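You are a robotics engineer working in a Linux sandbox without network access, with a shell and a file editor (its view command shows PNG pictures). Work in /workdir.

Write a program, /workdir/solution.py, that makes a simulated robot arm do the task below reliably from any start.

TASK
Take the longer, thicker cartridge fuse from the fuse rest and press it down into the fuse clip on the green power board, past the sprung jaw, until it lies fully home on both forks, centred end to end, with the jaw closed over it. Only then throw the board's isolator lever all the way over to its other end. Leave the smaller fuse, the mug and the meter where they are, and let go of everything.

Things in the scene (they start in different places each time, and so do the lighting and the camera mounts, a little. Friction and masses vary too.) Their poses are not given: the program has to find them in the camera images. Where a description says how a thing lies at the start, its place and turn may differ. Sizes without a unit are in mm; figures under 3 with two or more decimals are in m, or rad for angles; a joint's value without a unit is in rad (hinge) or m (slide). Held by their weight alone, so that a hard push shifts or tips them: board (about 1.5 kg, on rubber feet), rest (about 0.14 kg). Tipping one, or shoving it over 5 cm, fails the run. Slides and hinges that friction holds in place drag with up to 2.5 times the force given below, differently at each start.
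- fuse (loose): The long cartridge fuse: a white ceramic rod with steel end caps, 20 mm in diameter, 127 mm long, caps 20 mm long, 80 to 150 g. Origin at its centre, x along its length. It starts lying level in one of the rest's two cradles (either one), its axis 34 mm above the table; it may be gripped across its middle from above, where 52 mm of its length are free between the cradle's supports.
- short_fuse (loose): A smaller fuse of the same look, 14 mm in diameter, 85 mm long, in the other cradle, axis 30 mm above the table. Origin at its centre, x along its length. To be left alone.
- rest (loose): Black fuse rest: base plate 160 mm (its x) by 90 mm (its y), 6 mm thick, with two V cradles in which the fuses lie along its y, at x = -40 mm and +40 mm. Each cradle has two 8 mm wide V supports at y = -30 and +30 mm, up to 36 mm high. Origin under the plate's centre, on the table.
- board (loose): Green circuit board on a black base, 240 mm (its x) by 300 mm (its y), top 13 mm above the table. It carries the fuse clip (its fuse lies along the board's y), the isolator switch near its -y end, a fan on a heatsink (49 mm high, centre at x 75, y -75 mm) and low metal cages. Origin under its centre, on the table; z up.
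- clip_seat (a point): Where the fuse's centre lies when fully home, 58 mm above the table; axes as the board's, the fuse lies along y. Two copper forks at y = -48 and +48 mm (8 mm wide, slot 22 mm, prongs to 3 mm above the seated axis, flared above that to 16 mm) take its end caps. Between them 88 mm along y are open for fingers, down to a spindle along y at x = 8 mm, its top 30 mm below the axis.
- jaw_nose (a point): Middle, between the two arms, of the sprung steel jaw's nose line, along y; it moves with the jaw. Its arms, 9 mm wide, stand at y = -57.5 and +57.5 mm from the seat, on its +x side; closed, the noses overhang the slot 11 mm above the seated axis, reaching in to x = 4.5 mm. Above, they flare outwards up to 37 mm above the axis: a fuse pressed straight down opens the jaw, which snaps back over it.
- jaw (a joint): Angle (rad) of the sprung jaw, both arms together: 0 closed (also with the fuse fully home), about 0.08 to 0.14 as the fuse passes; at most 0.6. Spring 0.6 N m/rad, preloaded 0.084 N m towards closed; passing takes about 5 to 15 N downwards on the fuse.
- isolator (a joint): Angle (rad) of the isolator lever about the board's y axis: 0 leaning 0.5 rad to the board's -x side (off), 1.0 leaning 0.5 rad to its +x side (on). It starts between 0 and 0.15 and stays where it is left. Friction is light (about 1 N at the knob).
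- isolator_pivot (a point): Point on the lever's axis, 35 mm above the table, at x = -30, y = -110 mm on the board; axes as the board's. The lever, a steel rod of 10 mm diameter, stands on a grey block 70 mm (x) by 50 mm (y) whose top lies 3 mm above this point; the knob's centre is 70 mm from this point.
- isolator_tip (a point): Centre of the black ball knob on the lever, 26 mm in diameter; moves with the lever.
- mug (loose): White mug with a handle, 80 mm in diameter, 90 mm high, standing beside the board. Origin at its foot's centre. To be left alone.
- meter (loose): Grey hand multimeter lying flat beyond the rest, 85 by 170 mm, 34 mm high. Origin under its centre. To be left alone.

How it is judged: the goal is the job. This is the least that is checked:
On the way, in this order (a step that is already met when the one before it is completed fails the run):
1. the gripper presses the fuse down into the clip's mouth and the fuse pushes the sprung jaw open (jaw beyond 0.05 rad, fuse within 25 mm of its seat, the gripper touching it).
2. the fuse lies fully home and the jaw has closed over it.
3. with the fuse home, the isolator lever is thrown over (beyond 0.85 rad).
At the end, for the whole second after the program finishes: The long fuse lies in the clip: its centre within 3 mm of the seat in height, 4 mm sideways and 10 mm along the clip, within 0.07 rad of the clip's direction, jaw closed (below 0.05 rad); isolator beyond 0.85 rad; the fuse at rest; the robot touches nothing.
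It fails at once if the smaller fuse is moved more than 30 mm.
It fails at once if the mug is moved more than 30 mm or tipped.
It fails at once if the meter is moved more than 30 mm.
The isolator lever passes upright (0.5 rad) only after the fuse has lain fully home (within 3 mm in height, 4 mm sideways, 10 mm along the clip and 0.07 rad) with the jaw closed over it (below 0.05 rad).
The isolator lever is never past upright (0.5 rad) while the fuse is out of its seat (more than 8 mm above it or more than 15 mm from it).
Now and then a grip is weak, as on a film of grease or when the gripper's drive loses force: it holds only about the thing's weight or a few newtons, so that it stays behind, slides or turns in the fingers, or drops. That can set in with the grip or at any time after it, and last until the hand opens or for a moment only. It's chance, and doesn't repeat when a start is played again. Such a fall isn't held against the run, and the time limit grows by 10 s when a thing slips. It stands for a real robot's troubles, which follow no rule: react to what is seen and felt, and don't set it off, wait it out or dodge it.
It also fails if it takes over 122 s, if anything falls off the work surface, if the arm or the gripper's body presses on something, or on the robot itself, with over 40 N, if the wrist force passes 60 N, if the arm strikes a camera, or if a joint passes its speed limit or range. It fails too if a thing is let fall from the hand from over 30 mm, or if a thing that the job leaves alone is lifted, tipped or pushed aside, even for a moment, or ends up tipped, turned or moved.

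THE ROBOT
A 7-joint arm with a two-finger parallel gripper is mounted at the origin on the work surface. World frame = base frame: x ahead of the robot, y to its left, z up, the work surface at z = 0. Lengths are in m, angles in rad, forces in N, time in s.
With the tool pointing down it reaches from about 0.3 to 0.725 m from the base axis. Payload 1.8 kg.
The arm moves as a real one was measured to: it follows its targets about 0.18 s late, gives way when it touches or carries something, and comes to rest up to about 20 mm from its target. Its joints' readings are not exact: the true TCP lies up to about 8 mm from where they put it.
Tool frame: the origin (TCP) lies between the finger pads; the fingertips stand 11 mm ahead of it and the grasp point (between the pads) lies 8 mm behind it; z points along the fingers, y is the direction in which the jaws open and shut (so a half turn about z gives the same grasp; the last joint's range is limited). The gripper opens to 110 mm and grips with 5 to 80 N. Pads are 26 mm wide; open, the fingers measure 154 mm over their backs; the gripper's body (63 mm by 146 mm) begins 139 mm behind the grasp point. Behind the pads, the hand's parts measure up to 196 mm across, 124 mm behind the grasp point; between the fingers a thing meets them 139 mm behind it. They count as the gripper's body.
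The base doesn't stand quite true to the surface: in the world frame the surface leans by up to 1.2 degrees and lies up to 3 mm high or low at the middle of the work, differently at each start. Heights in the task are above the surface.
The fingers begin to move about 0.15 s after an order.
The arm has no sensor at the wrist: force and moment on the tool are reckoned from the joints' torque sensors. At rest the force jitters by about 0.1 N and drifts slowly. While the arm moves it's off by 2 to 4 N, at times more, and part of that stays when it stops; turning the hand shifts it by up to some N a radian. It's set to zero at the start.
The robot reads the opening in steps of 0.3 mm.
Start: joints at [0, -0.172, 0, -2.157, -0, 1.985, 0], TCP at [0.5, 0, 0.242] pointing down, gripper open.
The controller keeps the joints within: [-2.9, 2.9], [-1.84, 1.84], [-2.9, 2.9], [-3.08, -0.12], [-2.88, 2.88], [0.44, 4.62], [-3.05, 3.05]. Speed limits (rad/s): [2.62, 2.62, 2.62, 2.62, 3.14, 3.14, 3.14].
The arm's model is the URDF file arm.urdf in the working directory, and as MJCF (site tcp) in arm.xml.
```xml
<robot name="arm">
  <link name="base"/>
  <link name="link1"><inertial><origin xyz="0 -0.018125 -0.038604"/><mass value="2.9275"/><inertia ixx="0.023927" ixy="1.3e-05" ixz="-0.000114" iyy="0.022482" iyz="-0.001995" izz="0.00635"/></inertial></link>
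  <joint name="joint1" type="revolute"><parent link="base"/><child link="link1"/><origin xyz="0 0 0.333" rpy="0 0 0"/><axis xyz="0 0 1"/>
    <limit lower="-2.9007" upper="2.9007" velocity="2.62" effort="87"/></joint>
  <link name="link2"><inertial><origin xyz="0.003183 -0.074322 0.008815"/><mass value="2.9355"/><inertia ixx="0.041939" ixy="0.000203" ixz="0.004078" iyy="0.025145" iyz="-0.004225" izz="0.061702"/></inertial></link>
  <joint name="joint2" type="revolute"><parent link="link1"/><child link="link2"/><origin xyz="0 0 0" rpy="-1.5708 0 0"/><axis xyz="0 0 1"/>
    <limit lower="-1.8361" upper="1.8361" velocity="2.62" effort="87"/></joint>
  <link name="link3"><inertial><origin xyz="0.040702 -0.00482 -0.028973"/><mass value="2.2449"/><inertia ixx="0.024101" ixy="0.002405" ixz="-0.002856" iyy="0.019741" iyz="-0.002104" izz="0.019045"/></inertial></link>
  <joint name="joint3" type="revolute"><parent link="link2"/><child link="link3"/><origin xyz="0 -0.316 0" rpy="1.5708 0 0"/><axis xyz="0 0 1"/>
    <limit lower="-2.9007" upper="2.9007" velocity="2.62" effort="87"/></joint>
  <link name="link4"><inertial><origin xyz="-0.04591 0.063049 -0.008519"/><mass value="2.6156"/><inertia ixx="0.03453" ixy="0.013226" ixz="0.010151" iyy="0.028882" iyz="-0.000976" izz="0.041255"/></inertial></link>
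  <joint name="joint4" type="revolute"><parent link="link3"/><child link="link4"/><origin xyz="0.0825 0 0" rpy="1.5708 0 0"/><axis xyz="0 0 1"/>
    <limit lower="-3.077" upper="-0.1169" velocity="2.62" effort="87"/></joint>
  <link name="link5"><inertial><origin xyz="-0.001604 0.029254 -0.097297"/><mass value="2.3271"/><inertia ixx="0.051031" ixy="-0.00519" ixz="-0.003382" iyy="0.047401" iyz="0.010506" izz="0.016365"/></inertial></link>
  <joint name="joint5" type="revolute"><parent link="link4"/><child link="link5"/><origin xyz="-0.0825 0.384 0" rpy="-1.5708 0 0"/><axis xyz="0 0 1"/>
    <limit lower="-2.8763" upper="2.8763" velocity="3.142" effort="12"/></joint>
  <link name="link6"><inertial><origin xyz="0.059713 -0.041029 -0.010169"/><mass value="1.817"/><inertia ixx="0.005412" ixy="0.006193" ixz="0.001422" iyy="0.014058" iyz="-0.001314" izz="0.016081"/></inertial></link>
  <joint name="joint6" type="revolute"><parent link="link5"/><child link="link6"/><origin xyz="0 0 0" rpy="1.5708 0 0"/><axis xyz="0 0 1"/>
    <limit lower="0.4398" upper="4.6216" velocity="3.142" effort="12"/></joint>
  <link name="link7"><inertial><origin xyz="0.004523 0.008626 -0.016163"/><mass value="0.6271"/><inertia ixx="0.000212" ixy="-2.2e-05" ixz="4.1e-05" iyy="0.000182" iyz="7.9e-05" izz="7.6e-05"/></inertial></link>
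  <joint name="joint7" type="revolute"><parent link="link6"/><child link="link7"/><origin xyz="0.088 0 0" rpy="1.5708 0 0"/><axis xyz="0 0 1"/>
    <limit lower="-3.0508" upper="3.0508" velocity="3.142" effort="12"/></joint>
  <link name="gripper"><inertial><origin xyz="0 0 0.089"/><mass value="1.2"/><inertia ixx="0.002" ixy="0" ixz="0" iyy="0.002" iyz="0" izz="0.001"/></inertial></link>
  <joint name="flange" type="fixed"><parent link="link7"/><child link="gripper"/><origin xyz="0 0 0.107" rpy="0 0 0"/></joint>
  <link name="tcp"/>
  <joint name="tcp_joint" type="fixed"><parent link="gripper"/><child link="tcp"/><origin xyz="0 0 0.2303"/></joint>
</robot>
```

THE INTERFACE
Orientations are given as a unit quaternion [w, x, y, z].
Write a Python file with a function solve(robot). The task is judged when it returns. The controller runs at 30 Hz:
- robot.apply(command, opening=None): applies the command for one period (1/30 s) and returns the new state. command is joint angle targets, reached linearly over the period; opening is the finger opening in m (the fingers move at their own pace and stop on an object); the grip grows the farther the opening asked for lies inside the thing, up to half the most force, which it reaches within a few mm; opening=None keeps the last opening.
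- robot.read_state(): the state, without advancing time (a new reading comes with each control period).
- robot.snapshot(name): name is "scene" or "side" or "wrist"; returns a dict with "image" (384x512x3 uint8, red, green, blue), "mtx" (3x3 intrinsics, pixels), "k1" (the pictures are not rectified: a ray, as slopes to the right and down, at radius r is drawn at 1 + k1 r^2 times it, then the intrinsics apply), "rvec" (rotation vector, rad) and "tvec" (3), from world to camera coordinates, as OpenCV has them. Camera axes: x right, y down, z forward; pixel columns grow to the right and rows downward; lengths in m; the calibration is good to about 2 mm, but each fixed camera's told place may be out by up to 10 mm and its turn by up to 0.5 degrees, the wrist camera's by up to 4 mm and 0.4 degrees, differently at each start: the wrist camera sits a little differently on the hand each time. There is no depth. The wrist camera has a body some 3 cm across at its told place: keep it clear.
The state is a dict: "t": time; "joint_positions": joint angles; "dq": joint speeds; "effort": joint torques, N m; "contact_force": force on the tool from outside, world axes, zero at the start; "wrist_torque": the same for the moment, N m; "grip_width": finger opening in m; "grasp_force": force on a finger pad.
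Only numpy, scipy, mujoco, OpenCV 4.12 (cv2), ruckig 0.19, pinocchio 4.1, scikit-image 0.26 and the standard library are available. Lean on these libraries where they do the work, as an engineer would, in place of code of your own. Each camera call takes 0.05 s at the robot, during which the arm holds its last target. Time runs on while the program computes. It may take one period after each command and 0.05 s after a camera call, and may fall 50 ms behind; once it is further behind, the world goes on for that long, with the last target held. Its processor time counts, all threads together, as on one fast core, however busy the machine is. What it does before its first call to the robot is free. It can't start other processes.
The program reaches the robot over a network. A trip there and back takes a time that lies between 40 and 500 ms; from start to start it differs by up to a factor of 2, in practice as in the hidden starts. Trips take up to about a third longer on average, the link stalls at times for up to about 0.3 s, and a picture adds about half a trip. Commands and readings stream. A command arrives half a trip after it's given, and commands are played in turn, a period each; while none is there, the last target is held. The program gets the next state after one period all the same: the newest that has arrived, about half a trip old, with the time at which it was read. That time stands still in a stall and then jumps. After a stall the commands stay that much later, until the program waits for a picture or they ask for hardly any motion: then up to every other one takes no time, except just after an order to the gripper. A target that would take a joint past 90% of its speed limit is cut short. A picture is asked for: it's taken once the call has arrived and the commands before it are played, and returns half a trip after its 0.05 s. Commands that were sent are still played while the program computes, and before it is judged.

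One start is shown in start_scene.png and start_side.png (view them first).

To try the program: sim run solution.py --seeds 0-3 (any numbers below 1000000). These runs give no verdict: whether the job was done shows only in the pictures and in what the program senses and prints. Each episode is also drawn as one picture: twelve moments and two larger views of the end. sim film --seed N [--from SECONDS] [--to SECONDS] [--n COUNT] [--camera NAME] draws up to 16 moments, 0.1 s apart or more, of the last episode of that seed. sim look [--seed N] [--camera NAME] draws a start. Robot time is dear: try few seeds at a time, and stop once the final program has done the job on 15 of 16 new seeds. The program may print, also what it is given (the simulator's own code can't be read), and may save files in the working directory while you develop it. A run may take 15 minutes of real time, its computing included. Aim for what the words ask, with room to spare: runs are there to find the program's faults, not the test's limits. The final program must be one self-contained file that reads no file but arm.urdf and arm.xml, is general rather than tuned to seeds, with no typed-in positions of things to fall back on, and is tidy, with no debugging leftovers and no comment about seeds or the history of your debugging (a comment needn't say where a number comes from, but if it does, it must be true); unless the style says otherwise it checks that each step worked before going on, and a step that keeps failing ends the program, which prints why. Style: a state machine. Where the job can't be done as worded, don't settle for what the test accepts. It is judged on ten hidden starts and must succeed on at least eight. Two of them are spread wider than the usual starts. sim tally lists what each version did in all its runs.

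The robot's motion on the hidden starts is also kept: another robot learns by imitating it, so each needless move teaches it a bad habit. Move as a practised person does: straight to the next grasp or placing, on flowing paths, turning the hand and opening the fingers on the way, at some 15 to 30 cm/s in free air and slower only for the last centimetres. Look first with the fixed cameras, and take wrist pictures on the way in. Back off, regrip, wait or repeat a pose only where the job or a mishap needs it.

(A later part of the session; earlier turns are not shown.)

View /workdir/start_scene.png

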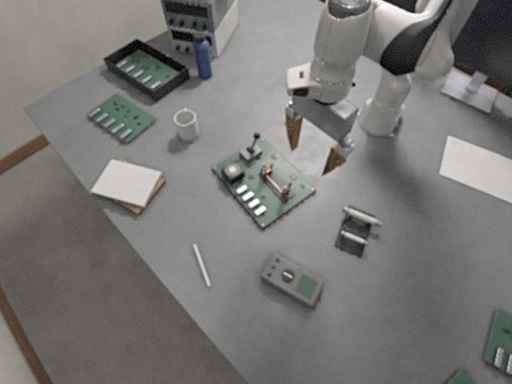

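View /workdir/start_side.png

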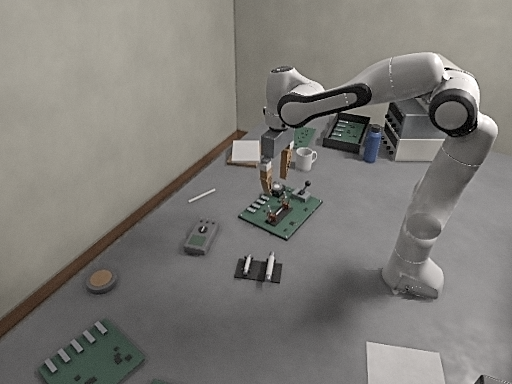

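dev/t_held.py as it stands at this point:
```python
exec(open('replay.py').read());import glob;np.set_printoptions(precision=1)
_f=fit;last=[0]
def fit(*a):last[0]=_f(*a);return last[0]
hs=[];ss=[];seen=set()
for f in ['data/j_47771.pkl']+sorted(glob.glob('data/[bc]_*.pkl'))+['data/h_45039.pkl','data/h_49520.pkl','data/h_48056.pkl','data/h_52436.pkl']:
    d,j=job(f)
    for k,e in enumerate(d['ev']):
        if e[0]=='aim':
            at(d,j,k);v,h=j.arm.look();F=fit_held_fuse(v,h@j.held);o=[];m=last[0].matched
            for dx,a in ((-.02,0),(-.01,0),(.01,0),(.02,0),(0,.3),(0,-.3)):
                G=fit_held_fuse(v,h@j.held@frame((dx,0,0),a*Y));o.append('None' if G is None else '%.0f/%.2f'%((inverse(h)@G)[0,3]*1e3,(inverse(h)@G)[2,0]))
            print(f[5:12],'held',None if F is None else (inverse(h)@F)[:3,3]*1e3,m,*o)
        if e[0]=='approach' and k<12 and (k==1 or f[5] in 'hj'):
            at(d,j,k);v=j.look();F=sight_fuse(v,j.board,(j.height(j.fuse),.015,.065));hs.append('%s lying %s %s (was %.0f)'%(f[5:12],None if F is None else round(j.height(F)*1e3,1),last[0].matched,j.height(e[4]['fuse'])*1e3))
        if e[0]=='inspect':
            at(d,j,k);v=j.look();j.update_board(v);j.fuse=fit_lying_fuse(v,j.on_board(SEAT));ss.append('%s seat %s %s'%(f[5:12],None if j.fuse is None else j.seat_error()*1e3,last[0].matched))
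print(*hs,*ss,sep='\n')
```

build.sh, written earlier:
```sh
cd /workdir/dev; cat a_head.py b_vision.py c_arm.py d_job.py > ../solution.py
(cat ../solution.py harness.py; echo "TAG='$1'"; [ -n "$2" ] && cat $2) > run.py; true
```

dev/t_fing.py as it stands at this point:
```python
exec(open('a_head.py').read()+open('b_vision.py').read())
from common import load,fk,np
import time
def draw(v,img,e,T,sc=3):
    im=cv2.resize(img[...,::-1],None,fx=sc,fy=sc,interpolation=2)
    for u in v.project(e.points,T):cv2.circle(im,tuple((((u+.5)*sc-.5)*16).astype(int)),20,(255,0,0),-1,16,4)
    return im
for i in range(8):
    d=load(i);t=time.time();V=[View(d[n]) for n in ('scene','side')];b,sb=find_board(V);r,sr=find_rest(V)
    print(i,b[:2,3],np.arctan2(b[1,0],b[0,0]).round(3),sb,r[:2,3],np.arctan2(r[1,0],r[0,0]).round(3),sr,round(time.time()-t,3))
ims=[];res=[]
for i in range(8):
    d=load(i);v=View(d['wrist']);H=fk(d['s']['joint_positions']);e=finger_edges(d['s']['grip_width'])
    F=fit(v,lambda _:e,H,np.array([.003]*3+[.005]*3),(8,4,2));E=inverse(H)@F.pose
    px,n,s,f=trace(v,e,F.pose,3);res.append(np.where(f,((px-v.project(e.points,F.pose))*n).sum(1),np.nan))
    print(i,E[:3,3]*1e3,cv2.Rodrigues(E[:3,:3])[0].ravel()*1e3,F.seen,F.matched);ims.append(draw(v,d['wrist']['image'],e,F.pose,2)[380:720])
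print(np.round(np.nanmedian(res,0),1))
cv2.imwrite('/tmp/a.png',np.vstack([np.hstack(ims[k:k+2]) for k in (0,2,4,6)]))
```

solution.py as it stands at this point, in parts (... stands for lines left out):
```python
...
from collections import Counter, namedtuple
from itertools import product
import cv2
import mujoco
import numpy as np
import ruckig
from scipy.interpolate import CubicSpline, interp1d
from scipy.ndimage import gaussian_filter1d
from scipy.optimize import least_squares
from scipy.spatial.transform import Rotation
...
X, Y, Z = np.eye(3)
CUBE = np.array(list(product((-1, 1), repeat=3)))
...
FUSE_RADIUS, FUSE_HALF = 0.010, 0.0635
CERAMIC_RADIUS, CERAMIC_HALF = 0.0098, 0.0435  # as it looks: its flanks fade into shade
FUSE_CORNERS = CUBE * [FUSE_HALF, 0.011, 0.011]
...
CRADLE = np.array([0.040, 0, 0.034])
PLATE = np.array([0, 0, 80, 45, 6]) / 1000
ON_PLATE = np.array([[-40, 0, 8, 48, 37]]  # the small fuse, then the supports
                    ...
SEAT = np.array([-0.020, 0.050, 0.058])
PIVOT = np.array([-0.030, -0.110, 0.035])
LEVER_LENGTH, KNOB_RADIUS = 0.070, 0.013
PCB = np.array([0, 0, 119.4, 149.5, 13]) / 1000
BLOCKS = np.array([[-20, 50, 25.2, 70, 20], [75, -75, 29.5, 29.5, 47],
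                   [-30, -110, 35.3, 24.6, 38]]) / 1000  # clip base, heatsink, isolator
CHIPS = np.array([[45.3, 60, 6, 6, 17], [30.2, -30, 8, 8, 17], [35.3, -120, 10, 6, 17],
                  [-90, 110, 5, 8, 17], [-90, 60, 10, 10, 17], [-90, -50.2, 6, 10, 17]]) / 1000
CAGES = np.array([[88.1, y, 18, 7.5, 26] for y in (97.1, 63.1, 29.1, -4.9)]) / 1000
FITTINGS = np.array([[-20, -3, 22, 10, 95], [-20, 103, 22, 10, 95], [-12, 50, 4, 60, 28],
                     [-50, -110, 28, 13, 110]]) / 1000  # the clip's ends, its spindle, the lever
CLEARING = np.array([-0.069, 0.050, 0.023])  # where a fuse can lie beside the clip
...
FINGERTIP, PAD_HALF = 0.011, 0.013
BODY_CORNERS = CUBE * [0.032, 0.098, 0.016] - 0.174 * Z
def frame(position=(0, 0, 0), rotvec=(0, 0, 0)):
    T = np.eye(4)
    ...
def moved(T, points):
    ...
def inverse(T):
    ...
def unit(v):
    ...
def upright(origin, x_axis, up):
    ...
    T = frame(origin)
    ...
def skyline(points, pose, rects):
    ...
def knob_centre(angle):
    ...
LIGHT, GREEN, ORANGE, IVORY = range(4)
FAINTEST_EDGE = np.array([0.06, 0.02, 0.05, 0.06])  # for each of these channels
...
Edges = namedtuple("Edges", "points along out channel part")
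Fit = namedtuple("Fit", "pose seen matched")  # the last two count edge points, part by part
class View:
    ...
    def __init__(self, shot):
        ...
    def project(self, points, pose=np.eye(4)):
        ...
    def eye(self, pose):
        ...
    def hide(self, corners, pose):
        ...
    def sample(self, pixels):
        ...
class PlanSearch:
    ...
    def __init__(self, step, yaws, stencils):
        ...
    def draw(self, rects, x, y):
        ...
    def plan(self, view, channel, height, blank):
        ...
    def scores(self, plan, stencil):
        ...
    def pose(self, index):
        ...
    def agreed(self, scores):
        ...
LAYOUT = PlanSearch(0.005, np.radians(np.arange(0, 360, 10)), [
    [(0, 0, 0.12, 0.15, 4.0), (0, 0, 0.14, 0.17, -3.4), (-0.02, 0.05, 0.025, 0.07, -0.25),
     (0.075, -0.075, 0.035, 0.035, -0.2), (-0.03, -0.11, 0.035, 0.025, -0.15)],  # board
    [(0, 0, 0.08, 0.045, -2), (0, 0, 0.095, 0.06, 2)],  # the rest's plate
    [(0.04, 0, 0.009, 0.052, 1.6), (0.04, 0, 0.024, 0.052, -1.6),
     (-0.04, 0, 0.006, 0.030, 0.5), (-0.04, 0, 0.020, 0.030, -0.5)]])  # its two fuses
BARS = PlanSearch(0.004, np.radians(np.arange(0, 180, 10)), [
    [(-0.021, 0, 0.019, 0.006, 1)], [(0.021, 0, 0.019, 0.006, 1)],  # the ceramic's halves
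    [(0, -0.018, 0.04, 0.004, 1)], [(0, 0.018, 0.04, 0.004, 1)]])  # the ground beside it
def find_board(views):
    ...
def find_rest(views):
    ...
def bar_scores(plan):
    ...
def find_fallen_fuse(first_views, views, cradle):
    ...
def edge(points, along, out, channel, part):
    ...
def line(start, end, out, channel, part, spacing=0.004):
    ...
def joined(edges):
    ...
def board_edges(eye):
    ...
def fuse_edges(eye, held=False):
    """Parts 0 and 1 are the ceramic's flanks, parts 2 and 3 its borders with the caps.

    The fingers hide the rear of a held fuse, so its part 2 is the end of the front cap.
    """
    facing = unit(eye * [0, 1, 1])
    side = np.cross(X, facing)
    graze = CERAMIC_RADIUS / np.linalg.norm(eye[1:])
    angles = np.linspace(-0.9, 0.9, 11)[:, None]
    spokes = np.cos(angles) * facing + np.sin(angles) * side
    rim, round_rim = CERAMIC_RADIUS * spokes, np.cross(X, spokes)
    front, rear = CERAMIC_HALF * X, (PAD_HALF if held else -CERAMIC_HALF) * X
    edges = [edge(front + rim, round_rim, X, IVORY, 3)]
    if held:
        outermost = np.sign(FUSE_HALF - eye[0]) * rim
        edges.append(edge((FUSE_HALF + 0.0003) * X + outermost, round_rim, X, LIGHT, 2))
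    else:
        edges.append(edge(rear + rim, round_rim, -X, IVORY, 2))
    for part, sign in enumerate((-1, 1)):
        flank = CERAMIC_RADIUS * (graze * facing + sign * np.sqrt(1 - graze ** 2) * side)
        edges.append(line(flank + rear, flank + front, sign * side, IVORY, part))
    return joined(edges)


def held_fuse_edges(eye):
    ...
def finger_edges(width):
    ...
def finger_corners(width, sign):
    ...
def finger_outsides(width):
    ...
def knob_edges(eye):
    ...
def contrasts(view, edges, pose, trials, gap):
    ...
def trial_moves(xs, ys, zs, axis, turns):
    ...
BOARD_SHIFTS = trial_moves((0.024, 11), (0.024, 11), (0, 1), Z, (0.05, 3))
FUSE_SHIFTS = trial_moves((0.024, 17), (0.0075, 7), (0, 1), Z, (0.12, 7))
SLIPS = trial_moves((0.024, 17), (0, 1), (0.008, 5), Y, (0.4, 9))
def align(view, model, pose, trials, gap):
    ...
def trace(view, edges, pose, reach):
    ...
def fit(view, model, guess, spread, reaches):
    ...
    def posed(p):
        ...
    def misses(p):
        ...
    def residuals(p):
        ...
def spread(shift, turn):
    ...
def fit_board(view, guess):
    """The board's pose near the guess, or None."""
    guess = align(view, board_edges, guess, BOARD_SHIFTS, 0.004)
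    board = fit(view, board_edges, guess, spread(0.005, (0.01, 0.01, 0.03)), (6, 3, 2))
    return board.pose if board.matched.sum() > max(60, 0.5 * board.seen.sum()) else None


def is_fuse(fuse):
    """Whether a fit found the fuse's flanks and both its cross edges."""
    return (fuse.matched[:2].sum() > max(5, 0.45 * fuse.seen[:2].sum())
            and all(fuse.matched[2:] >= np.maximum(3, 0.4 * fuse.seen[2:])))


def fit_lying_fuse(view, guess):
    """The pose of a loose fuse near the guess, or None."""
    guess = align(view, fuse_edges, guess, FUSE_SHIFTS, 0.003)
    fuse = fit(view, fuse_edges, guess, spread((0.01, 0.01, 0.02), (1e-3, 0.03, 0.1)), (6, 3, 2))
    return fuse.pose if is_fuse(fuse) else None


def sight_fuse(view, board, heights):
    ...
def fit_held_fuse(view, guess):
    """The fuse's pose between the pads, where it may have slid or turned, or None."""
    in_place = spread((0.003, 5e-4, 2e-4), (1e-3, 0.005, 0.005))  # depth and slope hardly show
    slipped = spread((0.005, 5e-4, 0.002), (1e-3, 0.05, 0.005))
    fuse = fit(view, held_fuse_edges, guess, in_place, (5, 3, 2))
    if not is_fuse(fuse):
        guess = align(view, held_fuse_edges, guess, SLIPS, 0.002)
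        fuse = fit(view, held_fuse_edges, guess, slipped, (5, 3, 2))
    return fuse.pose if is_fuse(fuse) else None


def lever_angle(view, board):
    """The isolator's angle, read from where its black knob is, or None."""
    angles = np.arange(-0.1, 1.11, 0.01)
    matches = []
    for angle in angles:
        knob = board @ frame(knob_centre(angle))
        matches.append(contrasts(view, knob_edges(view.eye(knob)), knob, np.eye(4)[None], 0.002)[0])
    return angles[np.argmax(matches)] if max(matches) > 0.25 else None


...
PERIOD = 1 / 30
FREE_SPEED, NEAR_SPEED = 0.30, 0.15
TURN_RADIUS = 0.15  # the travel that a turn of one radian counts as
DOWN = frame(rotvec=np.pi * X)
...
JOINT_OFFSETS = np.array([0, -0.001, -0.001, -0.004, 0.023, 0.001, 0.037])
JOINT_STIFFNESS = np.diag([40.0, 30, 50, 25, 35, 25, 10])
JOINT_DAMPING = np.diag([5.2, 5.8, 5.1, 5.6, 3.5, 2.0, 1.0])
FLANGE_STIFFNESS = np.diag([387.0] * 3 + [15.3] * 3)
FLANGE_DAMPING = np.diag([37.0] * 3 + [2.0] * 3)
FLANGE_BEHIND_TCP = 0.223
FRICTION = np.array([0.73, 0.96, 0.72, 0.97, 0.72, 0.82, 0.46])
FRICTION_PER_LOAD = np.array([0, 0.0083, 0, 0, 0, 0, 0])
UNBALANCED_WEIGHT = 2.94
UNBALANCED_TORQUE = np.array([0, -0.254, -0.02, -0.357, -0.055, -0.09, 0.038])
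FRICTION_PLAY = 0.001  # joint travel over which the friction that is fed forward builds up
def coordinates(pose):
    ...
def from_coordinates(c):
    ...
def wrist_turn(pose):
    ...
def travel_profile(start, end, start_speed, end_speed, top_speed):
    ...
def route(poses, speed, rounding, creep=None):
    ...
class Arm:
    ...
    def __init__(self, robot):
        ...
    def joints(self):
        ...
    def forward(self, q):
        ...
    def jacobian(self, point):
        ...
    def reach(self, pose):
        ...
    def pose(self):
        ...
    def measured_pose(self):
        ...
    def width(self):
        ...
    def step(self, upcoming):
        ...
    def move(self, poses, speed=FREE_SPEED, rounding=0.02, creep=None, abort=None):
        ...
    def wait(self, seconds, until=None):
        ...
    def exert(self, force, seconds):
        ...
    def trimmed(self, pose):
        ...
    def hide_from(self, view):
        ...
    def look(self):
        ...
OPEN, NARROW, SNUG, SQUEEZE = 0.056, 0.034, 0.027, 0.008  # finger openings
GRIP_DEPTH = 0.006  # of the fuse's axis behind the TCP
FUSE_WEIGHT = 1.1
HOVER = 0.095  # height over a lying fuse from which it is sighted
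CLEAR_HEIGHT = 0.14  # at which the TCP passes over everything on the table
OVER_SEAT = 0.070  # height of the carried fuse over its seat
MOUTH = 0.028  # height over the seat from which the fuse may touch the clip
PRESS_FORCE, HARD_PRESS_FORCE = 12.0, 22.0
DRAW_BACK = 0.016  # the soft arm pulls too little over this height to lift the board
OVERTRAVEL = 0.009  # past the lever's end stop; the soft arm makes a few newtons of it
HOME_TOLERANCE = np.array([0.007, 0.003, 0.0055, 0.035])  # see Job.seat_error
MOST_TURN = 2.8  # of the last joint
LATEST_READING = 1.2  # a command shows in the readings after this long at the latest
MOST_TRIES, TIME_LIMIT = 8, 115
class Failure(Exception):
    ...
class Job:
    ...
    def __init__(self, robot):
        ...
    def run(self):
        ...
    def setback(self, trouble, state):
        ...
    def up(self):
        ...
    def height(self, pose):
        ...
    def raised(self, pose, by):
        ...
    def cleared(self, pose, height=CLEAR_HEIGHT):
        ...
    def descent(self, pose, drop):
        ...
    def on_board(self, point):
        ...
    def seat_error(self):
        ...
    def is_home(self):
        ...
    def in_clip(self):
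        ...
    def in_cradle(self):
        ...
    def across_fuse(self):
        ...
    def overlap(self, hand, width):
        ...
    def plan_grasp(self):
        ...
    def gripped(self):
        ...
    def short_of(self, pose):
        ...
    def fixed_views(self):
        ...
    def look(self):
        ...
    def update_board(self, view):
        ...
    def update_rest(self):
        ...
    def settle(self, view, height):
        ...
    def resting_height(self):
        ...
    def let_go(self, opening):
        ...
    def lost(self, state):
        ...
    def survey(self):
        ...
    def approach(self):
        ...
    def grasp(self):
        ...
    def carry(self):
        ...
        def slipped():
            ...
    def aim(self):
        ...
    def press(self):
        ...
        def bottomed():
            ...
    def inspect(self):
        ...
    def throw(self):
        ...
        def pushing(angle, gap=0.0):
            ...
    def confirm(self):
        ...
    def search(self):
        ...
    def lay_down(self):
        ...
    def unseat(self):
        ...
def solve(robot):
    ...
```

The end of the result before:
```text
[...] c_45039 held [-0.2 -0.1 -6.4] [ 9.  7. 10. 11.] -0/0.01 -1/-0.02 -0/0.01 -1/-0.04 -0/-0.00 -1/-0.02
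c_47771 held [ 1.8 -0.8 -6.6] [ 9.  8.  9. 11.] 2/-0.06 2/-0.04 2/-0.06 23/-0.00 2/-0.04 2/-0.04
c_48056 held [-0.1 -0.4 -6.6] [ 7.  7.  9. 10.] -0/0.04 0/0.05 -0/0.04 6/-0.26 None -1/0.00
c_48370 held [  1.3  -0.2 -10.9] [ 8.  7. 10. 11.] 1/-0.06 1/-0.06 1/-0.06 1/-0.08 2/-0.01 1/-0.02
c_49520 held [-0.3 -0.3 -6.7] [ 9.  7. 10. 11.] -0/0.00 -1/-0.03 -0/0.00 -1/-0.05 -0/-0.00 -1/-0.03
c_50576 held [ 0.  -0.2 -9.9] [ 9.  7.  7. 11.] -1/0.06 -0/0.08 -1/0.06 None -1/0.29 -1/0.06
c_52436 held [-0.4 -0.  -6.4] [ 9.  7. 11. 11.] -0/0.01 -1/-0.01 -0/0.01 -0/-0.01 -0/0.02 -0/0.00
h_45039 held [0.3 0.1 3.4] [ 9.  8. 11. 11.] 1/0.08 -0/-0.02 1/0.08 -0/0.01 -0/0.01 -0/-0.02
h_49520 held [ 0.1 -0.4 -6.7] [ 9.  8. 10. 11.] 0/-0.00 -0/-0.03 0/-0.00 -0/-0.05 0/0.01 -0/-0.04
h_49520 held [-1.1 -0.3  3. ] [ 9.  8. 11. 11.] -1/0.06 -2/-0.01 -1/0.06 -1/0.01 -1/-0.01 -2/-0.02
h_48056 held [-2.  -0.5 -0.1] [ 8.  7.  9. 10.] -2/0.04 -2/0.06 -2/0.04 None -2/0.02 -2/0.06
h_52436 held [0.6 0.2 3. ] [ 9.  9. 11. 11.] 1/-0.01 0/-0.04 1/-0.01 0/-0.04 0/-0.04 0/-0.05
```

```bash
cd /workdir/dev; python - <<'E'
s=open('b_vision.py').read()
a=s.index("def is_fuse");b=s.index("def fit_lying_fuse")
s=s[:a]+'''def is_fuse(fuse, cross_edges=(2, 3)):
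    """Whether a fit found the fuse's flanks and these edges across it."""
    return (fuse.matched[:2].sum() > max(5, 0.45 * fuse.seen[:2].sum())
            and all(fuse.matched[part] >= max(3, 0.4 * fuse.seen[part]) for part in cross_edges))


'''+s[b:]
a=s.index("    if not is_fuse(fuse):\n        guess = align(view, held");b=s.index("def lever_angle")
s=s[:a]+'''    if is_fuse(fuse, cross_edges=(3,)):
        return fuse.pose
    fuse = fit(view, held_fuse_edges, align(view, held_fuse_edges, guess, SLIPS, 0.002), slipped, (5, 3, 2))
    return fuse.pose if is_fuse(fuse) else None


'''+s[b:]
s=s.replace("(FUSE_HALF + 0.0003) * X","FUSE_HALF * X")
open('b_vision.py','w').write(s)
E
sh build.sh k; OMP_NUM_THREADS=1 python t_held.py | grep held | cut -c1-50; cd ..; sim run solution.py --seeds 100-107
```

```text
j_47771 held [-0.3  0.2 -6.6] [ 9.  7.  7. 11.] -1
j_47771 held [-0.3 -0.1  1.3] [ 9.  8. 11. 11.] -0
j_47771 held [-0.   0.2 -2. ] [ 9.  8. 11. 11.] 0/
b_45916 held [ 0.6 -0.3 -6.2] [ 9.  8. 10. 11.] 0/
b_48171 held [ 0.3 -0.3 -6.5] [ 9.  8.  5. 11.] 0/
c_45039 held [ 0.1 -0.  -6.4] [ 9.  7. 11. 11.] 0/
c_47771 held [ 2.  -0.8 -6.6] [ 9.  8.  9. 11.] 2/
c_48056 held [-0.1 -0.4 -6.6] [ 7.  7.  9. 10.] -0
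c_48370 held [-0.3 -0.5 -6. ] [ 0.  8.  3. 11.] 1/
c_49520 held [-0.2 -0.3 -6.7] [ 9.  7. 11. 11.] -0
c_50576 held [ 0.8 -0.4 -6.5] [ 9.  8.  3. 11.] -1
c_52436 held [-0.2  0.  -6.4] [ 9.  7. 11. 11.] -0
h_45039 held [0.4 0.1 3.4] [ 9.  8. 11. 11.] 0/-0.
h_49520 held [ 0.2 -0.4 -6.7] [ 9.  8. 11. 11.] 0/
h_49520 held [-0.9 -0.3  2.9] [ 9.  8. 11. 11.] -1
h_48056 held [-0.3  0.4 -6.5] [ 8.  7.  2. 10.] -2
h_52436 held [0.8 0.2 3. ] [ 9.  9. 11. 11.] 1/-0.
seed 100: ran (20.55 s, 0.12 s of it while the program computed)
  peaks (forces smoothed over 0.04 s; joint_speed as a share of its limit): {'wrist_N': 13.66, 'joint_speed': 0.3}
  printed:
    18.9 s: the fuse is home and the isolator is on
seed 101: ran (22.09 s, 0.11 s of it while the program computed)
  peaks (forces smoothed over 0.04 s; joint_speed as a share of its limit): {'wrist_N': 15.29, 'joint_speed': 0.31}
  printed:
    20.4 s: the fuse is home and the isolator is on
seed 102: ran (19.57 s, 0.12 s of it while the program computed)
  peaks (forces smoothed over 0.04 s; joint_speed as a share of its limit): {'wrist_N': 13.74, 'joint_speed': 0.41}
  printed:
    18.0 s: the fuse is home and the isolator is on
seed 103: ran (20.73 s, 0.12 s of it while the program computed)
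  peaks (forces smoothed over 0.04 s; joint_speed as a share of its limit): {'wrist_N': 15.04, 'joint_speed': 0.3}
  printed:
    19.1 s: the fuse is home and the isolator is on
seed 104: ran (21.48 s, 0.1 s of it while the program computed)
  peaks (forces smoothed over 0.04 s; joint_speed as a share of its limit): {'wrist_N': 13.34, 'joint_speed': 0.35}
  printed:
    19.8 s: the fuse is home and the isolator is on
seed 105: ran (19.8 s, 0.17 s of it while the program computed)
  peaks (forces smoothed over 0.04 s; joint_speed as a share of its limit): {'wrist_N': 14.83, 'joint_speed': 0.41}
  printed:
    18.2 s: the fuse is home and the isolator is on
seed 106: ran (21.7 s, 0.22 s of it while the program computed)
  peaks (forces smoothed over 0.04 s; joint_speed as a share of its limit): {'wrist_N': 12.81, 'joint_speed': 0.25}
  printed:
    20.1 s: the fuse is home and the isolator is on
seed 107: ran (27.88 s, 0.07 s of it while the program computed)
  peaks (forces smoothed over 0.04 s; joint_speed as a share of its limit): {'wrist_N': 14.54, 'joint_speed': 0.46}
  printed:
    9.0 s: the fuse slipped out of the hand
    26.2 s: the fuse is home and the isolator is on
seed 100 drawn, picture: /workdir/pics/film_53_100.png
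seed 101 drawn, picture: /workdir/pics/film_53_101.png
seed 102 drawn, picture: /workdir/pics/film_53_102.png
seed 103 drawn, picture: /workdir/pics/film_53_103.png
seed 104 drawn, picture: /workdir/pics/film_53_104.png
seed 105 drawn, picture: /workdir/pics/film_53_105.png
seed 106 drawn, picture: /workdir/pics/film_53_106.png
seed 107 drawn, picture: /workdir/pics/film_53_107.png
8 run
```

```bash
cd /workdir; sim run solution.py --seeds 108-115 | grep -v printed; python - <<'E'
import cv2,glob,numpy as np
for n,r in enumerate((range(100,108),range(108,116))):
    T=[]
    for s in r:
        im=cv2.imread(sorted(glob.glob('pics/film_*_%d.png'%s))[-1]);w=im[675:975,130:430];sd=cv2.resize(im[845:1055,770:1050],(400,300),interpolation=2)
        first=cv2.resize(im[45:215,80:260],(318,300),interpolation=2);t=np.hstack([w,sd,cv2.resize(np.hstack([im[50:215,80:260],im[500:665,980:1160]]),(654,300),interpolation=2)]);cv2.putText(t,str(s),(5,25),0,.8,(0,255,255),2);T.append(t)
    cv2.imwrite('/tmp/e%d.png'%n,np.vstack(T))
E
```

View /tmp/e0.png

View /tmp/e1.png

```text
seed 108: ran (21.37 s, 0.16 s of it while the program computed)
  peaks (forces smoothed over 0.04 s; joint_speed as a share of its limit): {'wrist_N': 14.91, 'joint_speed': 0.44}
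    19.7 s: the fuse is home and the isolator is on
seed 109: ran (21.92 s, 0.17 s of it while the program computed)
  peaks (forces smoothed over 0.04 s; joint_speed as a share of its limit): {'wrist_N': 13.96, 'joint_speed': 0.32}
    20.3 s: the fuse is home and the isolator is on
seed 110: ran (22.24 s, 0.21 s of it while the program computed)
  peaks (forces smoothed over 0.04 s; joint_speed as a share of its limit): {'wrist_N': 13.79, 'joint_speed': 0.37}
    20.6 s: the fuse is home and the isolator is on
seed 111: ran (23.32 s, 0.17 s of it while the program computed)
  peaks (forces smoothed over 0.04 s; joint_speed as a share of its limit): {'wrist_N': 12.88, 'joint_speed': 0.32}
    21.7 s: the fuse is home and the isolator is on
seed 112: ran (22.9 s, 0.12 s of it while the program computed)
  peaks (forces smoothed over 0.04 s; joint_speed as a share of its limit): {'wrist_N': 13.4, 'joint_speed': 0.25}
    21.3 s: the fuse is home and the isolator is on
seed 113: ran (23.48 s, 0.07 s of it while the program computed)
  peaks (forces smoothed over 0.04 s; joint_speed as a share of its limit): {'wrist_N': 11.58, 'joint_speed': 0.28}
    21.8 s: the fuse is home and the isolator is on
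seed 114: ran (21.67 s, 0.12 s of it while the program computed)
  peaks (forces smoothed over 0.04 s; joint_speed as a share of its limit): {'wrist_N': 13.57, 'joint_speed': 0.25}
    20.1 s: the fuse is home and the isolator is on
seed 115: ran (22.32 s, 0.17 s of it while the program computed)
  peaks (forces smoothed over 0.04 s; joint_speed as a share of its limit): {'wrist_N': 14.97, 'joint_speed': 0.39}
    20.6 s: the fuse is home and the isolator is on
seed 108 drawn, picture: /workdir/pics/film_61_108.png
seed 109 drawn, picture: /workdir/pics/film_61_109.png
seed 110 drawn, picture: /workdir/pics/film_61_110.png
seed 111 drawn, picture: /workdir/pics/film_61_111.png
seed 112 drawn, picture: /workdir/pics/film_61_112.png
seed 113 drawn, picture: /workdir/pics/film_61_113.png
seed 114 drawn, picture: /workdir/pics/film_61_114.png
seed 115 drawn, picture: /workdir/pics/film_61_115.png
8 run
```

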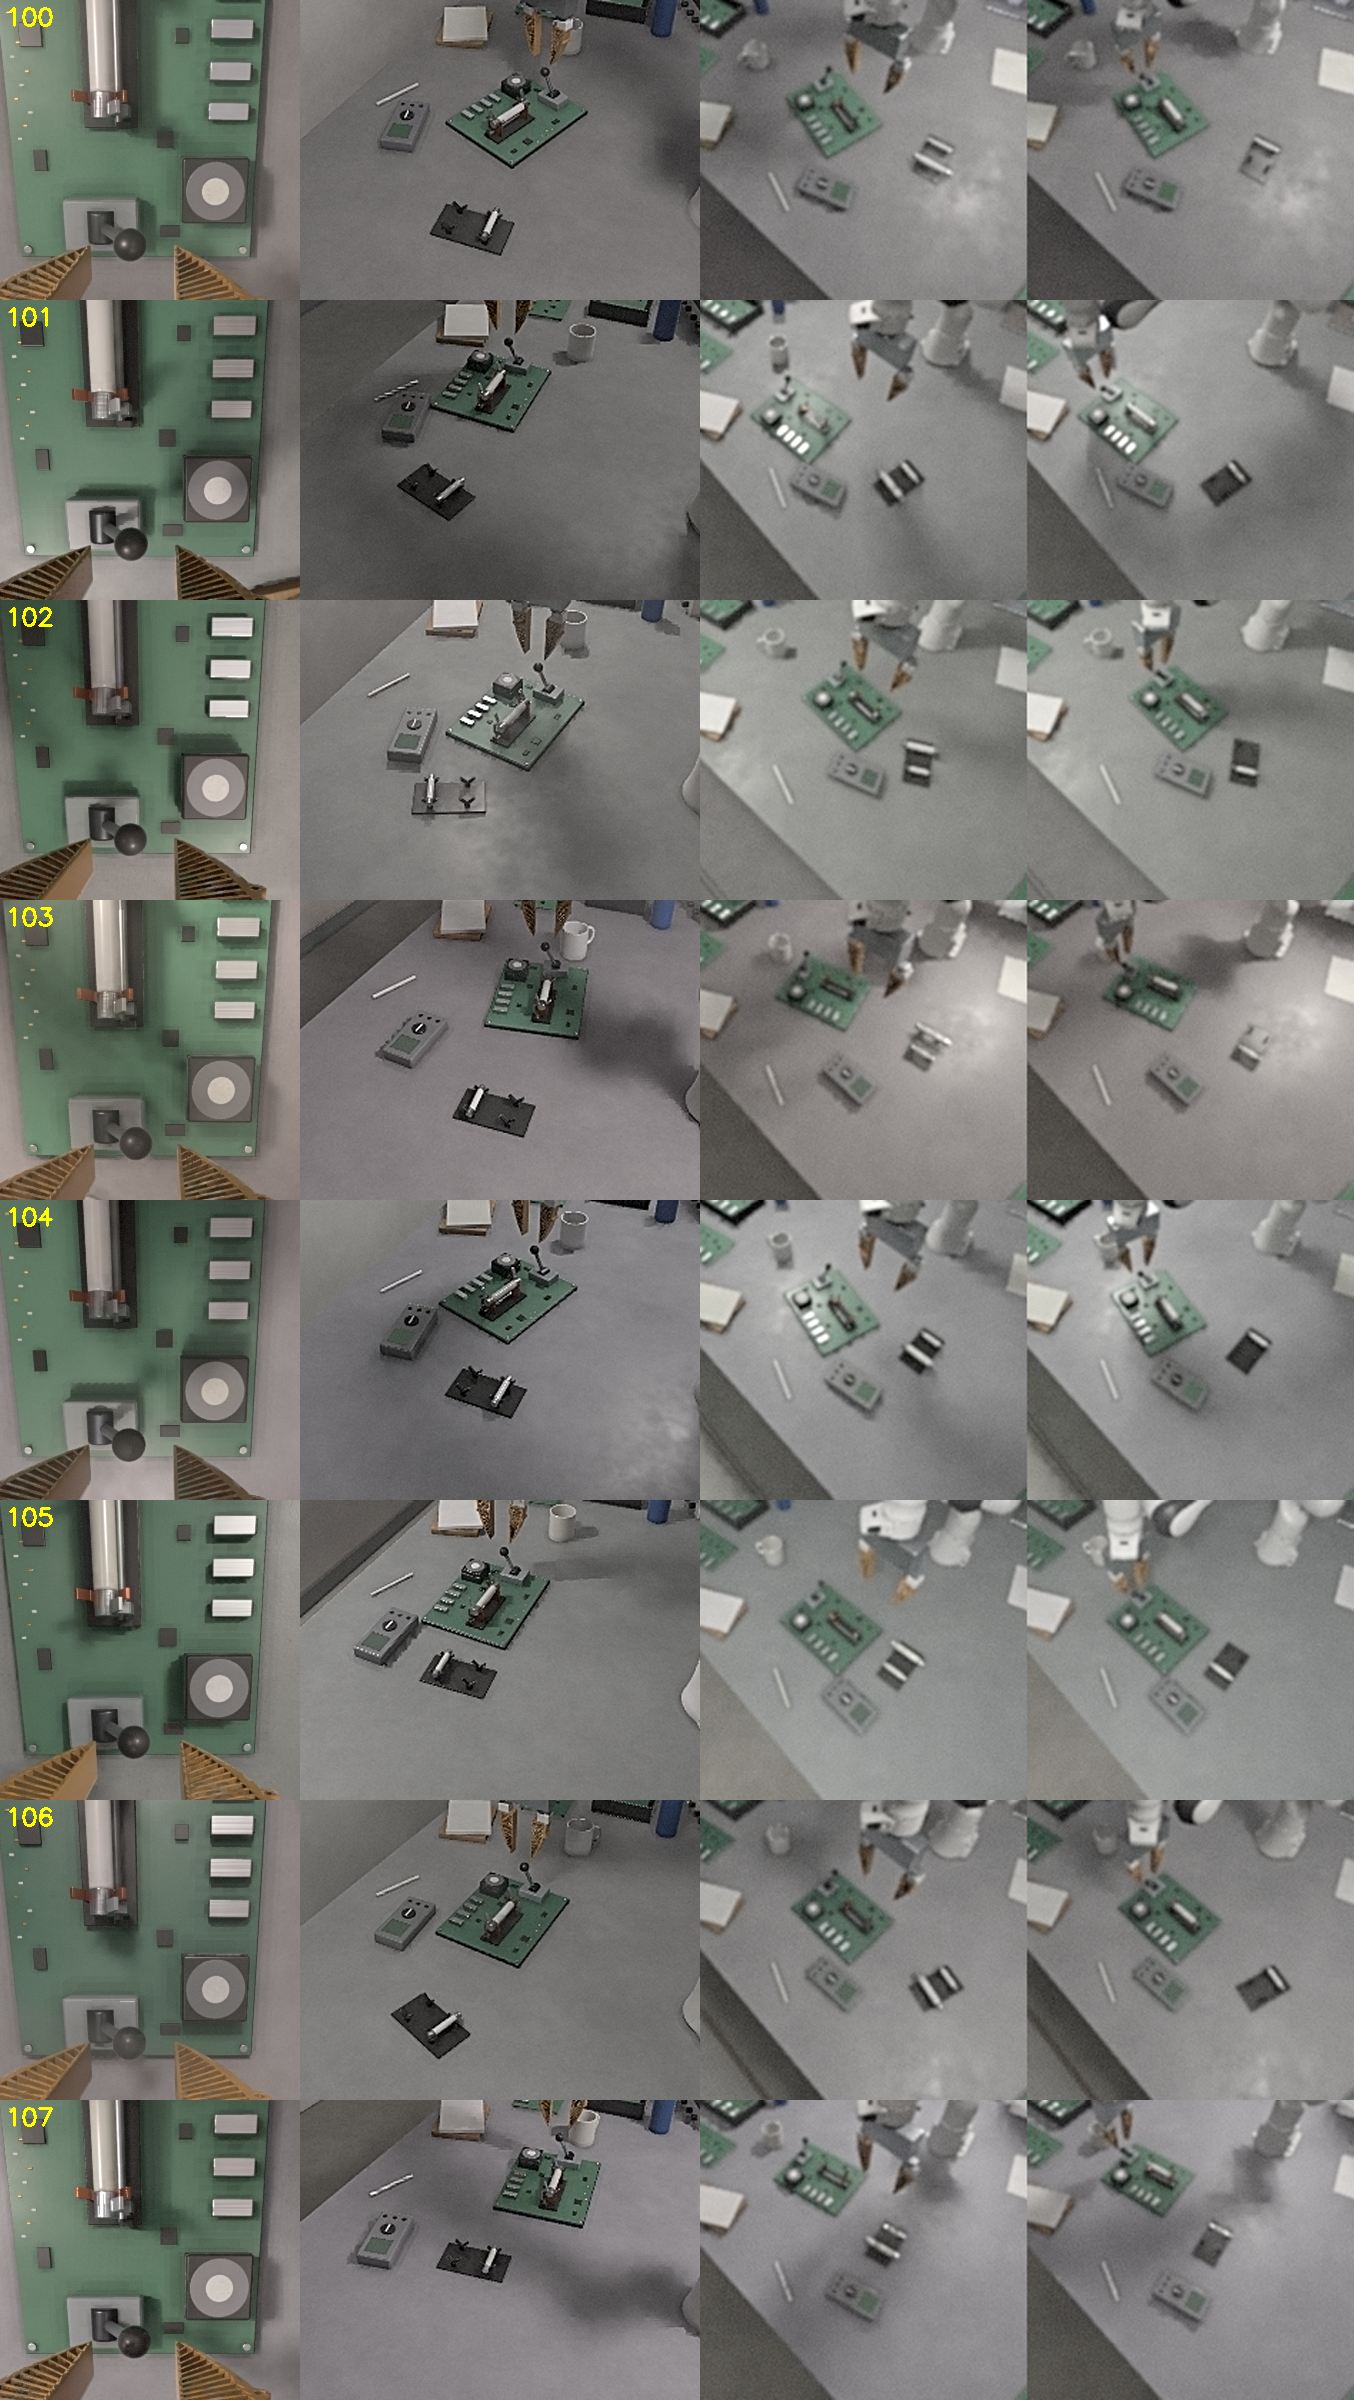

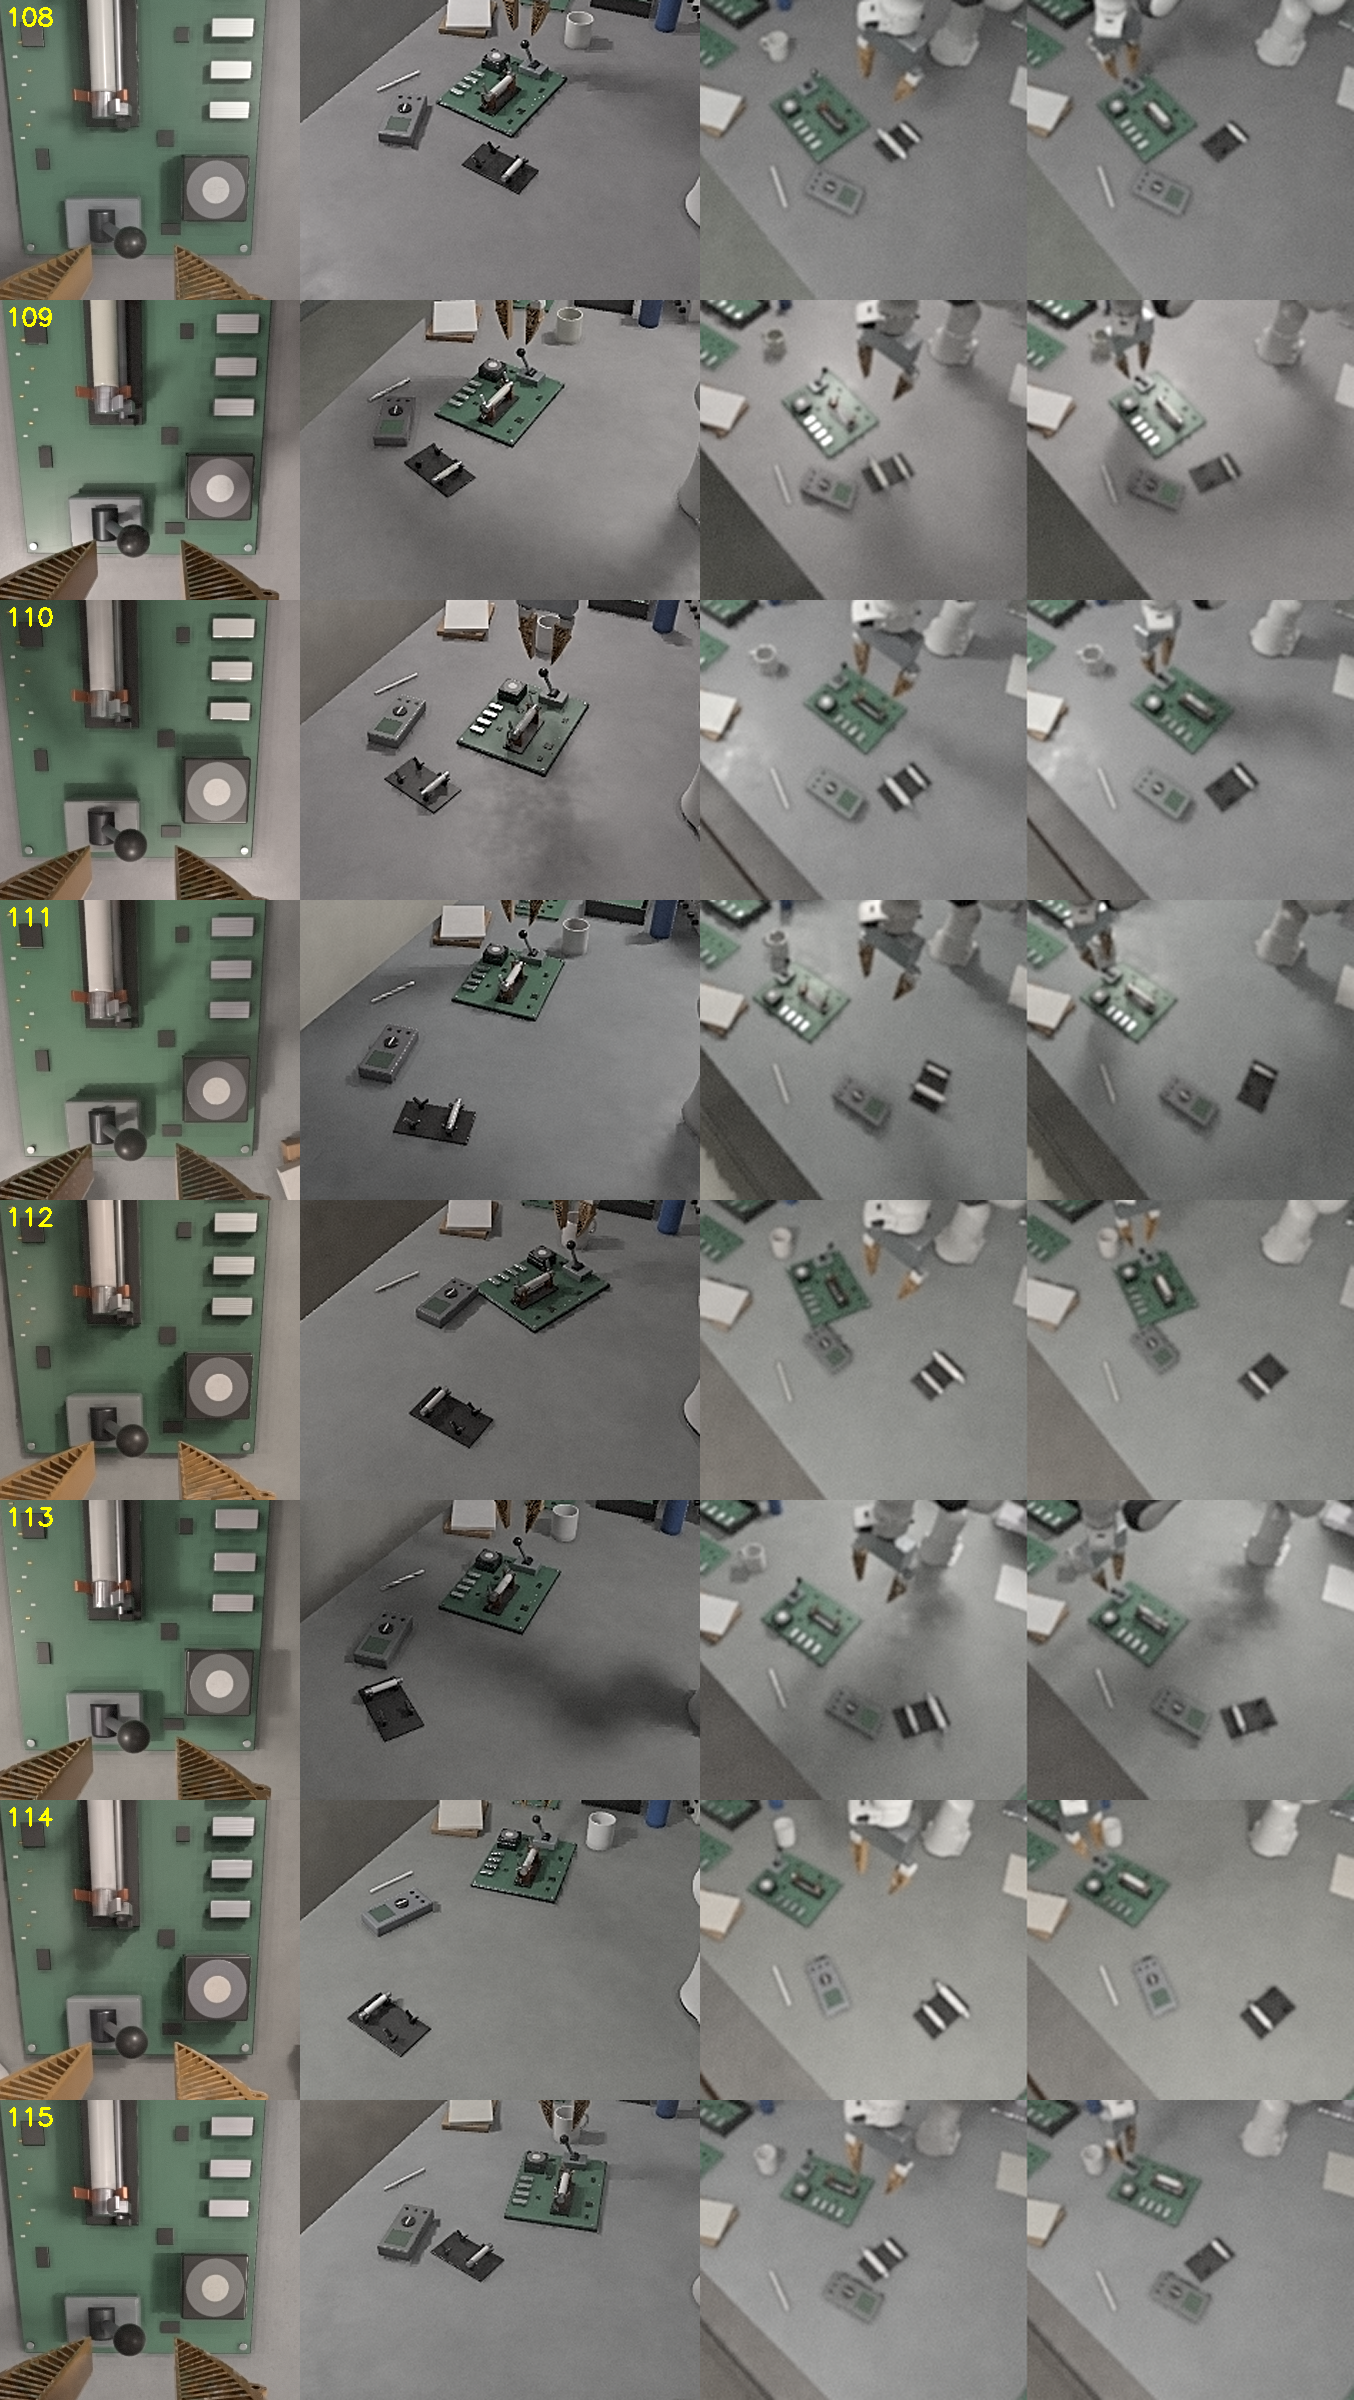

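```bash
cd /workdir && sim tally; echo ---; grep -n -i "seed\|debug\|open(\|imwrite\|np.save\|np.load" solution.py; echo ---; wc -l solution.py; python -c "import ast;ast.parse(open('solution.py').read());print('parses')"; grep -n "^import\|^from" solution.py
```

```text
version 1, dev/probe0.py: 8 runs, on seeds 0-7; peak wrist force 0 N, highest fall 0 mm, largest shift of a thing to be left alone 0 mm
version 2, dev/probe1.py: 4 runs, on seeds 3-6; peak wrist force 2 N, highest fall 0 mm, largest shift of a thing to be left alone 0 mm
version 3, dev/probe2.py: 1 runs, on seeds 2; peak wrist force 1 N, highest fall 0 mm, largest shift of a thing to be left alone 0 mm
version 4, dev/run.py: 2 runs, on seeds 0-1; peak wrist force 6 N, highest fall 0 mm, largest shift of a thing to be left alone 4 mm
version 5, dev/run.py: 2 runs, on seeds 0-1; peak wrist force 21 N, highest fall 0 mm, largest shift of a thing to be left alone 0 mm
version 6, dev/run.py: 8 runs, on seeds 8-15; peak wrist force 18 N, highest fall 0 mm, largest shift of a thing to be left alone 1 mm
version 7, dev/run.py: 7 runs, on seeds 8-14; peak wrist force 23 N, highest fall 99 mm, largest shift of a thing to be left alone 36 mm
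version 8, dev/run.py: 6 runs, on seeds 8-13; peak wrist force 31 N, highest fall 61 mm, largest shift of a thing to be left alone 9 mm
version 9, dev/run.py: 6 runs, on seeds 8-13; peak wrist force 15 N, highest fall 100 mm, largest shift of a thing to be left alone 4 mm
version 10, dev/run.py: 1 runs, on seeds 15; peak wrist force 26 N, highest fall 1 mm, largest shift of a thing to be left alone 0 mm
version 11, solution.py as it stands: 16 runs, on seeds 100-115; peak wrist force 15 N, highest fall 0 mm, largest shift of a thing to be left alone 1 mm
---
---
1038 solution.py
parses
8:from collections import Counter, namedtuple
9:from itertools import product
11:import cv2
12:import mujoco
13:import numpy as np
14:import ruckig
15:from scipy.interpolate import CubicSpline, interp1d
16:from scipy.ndimage import gaussian_filter1d
17:from scipy.optimize import least_squares
18:from scipy.spatial.transform import Rotation
```

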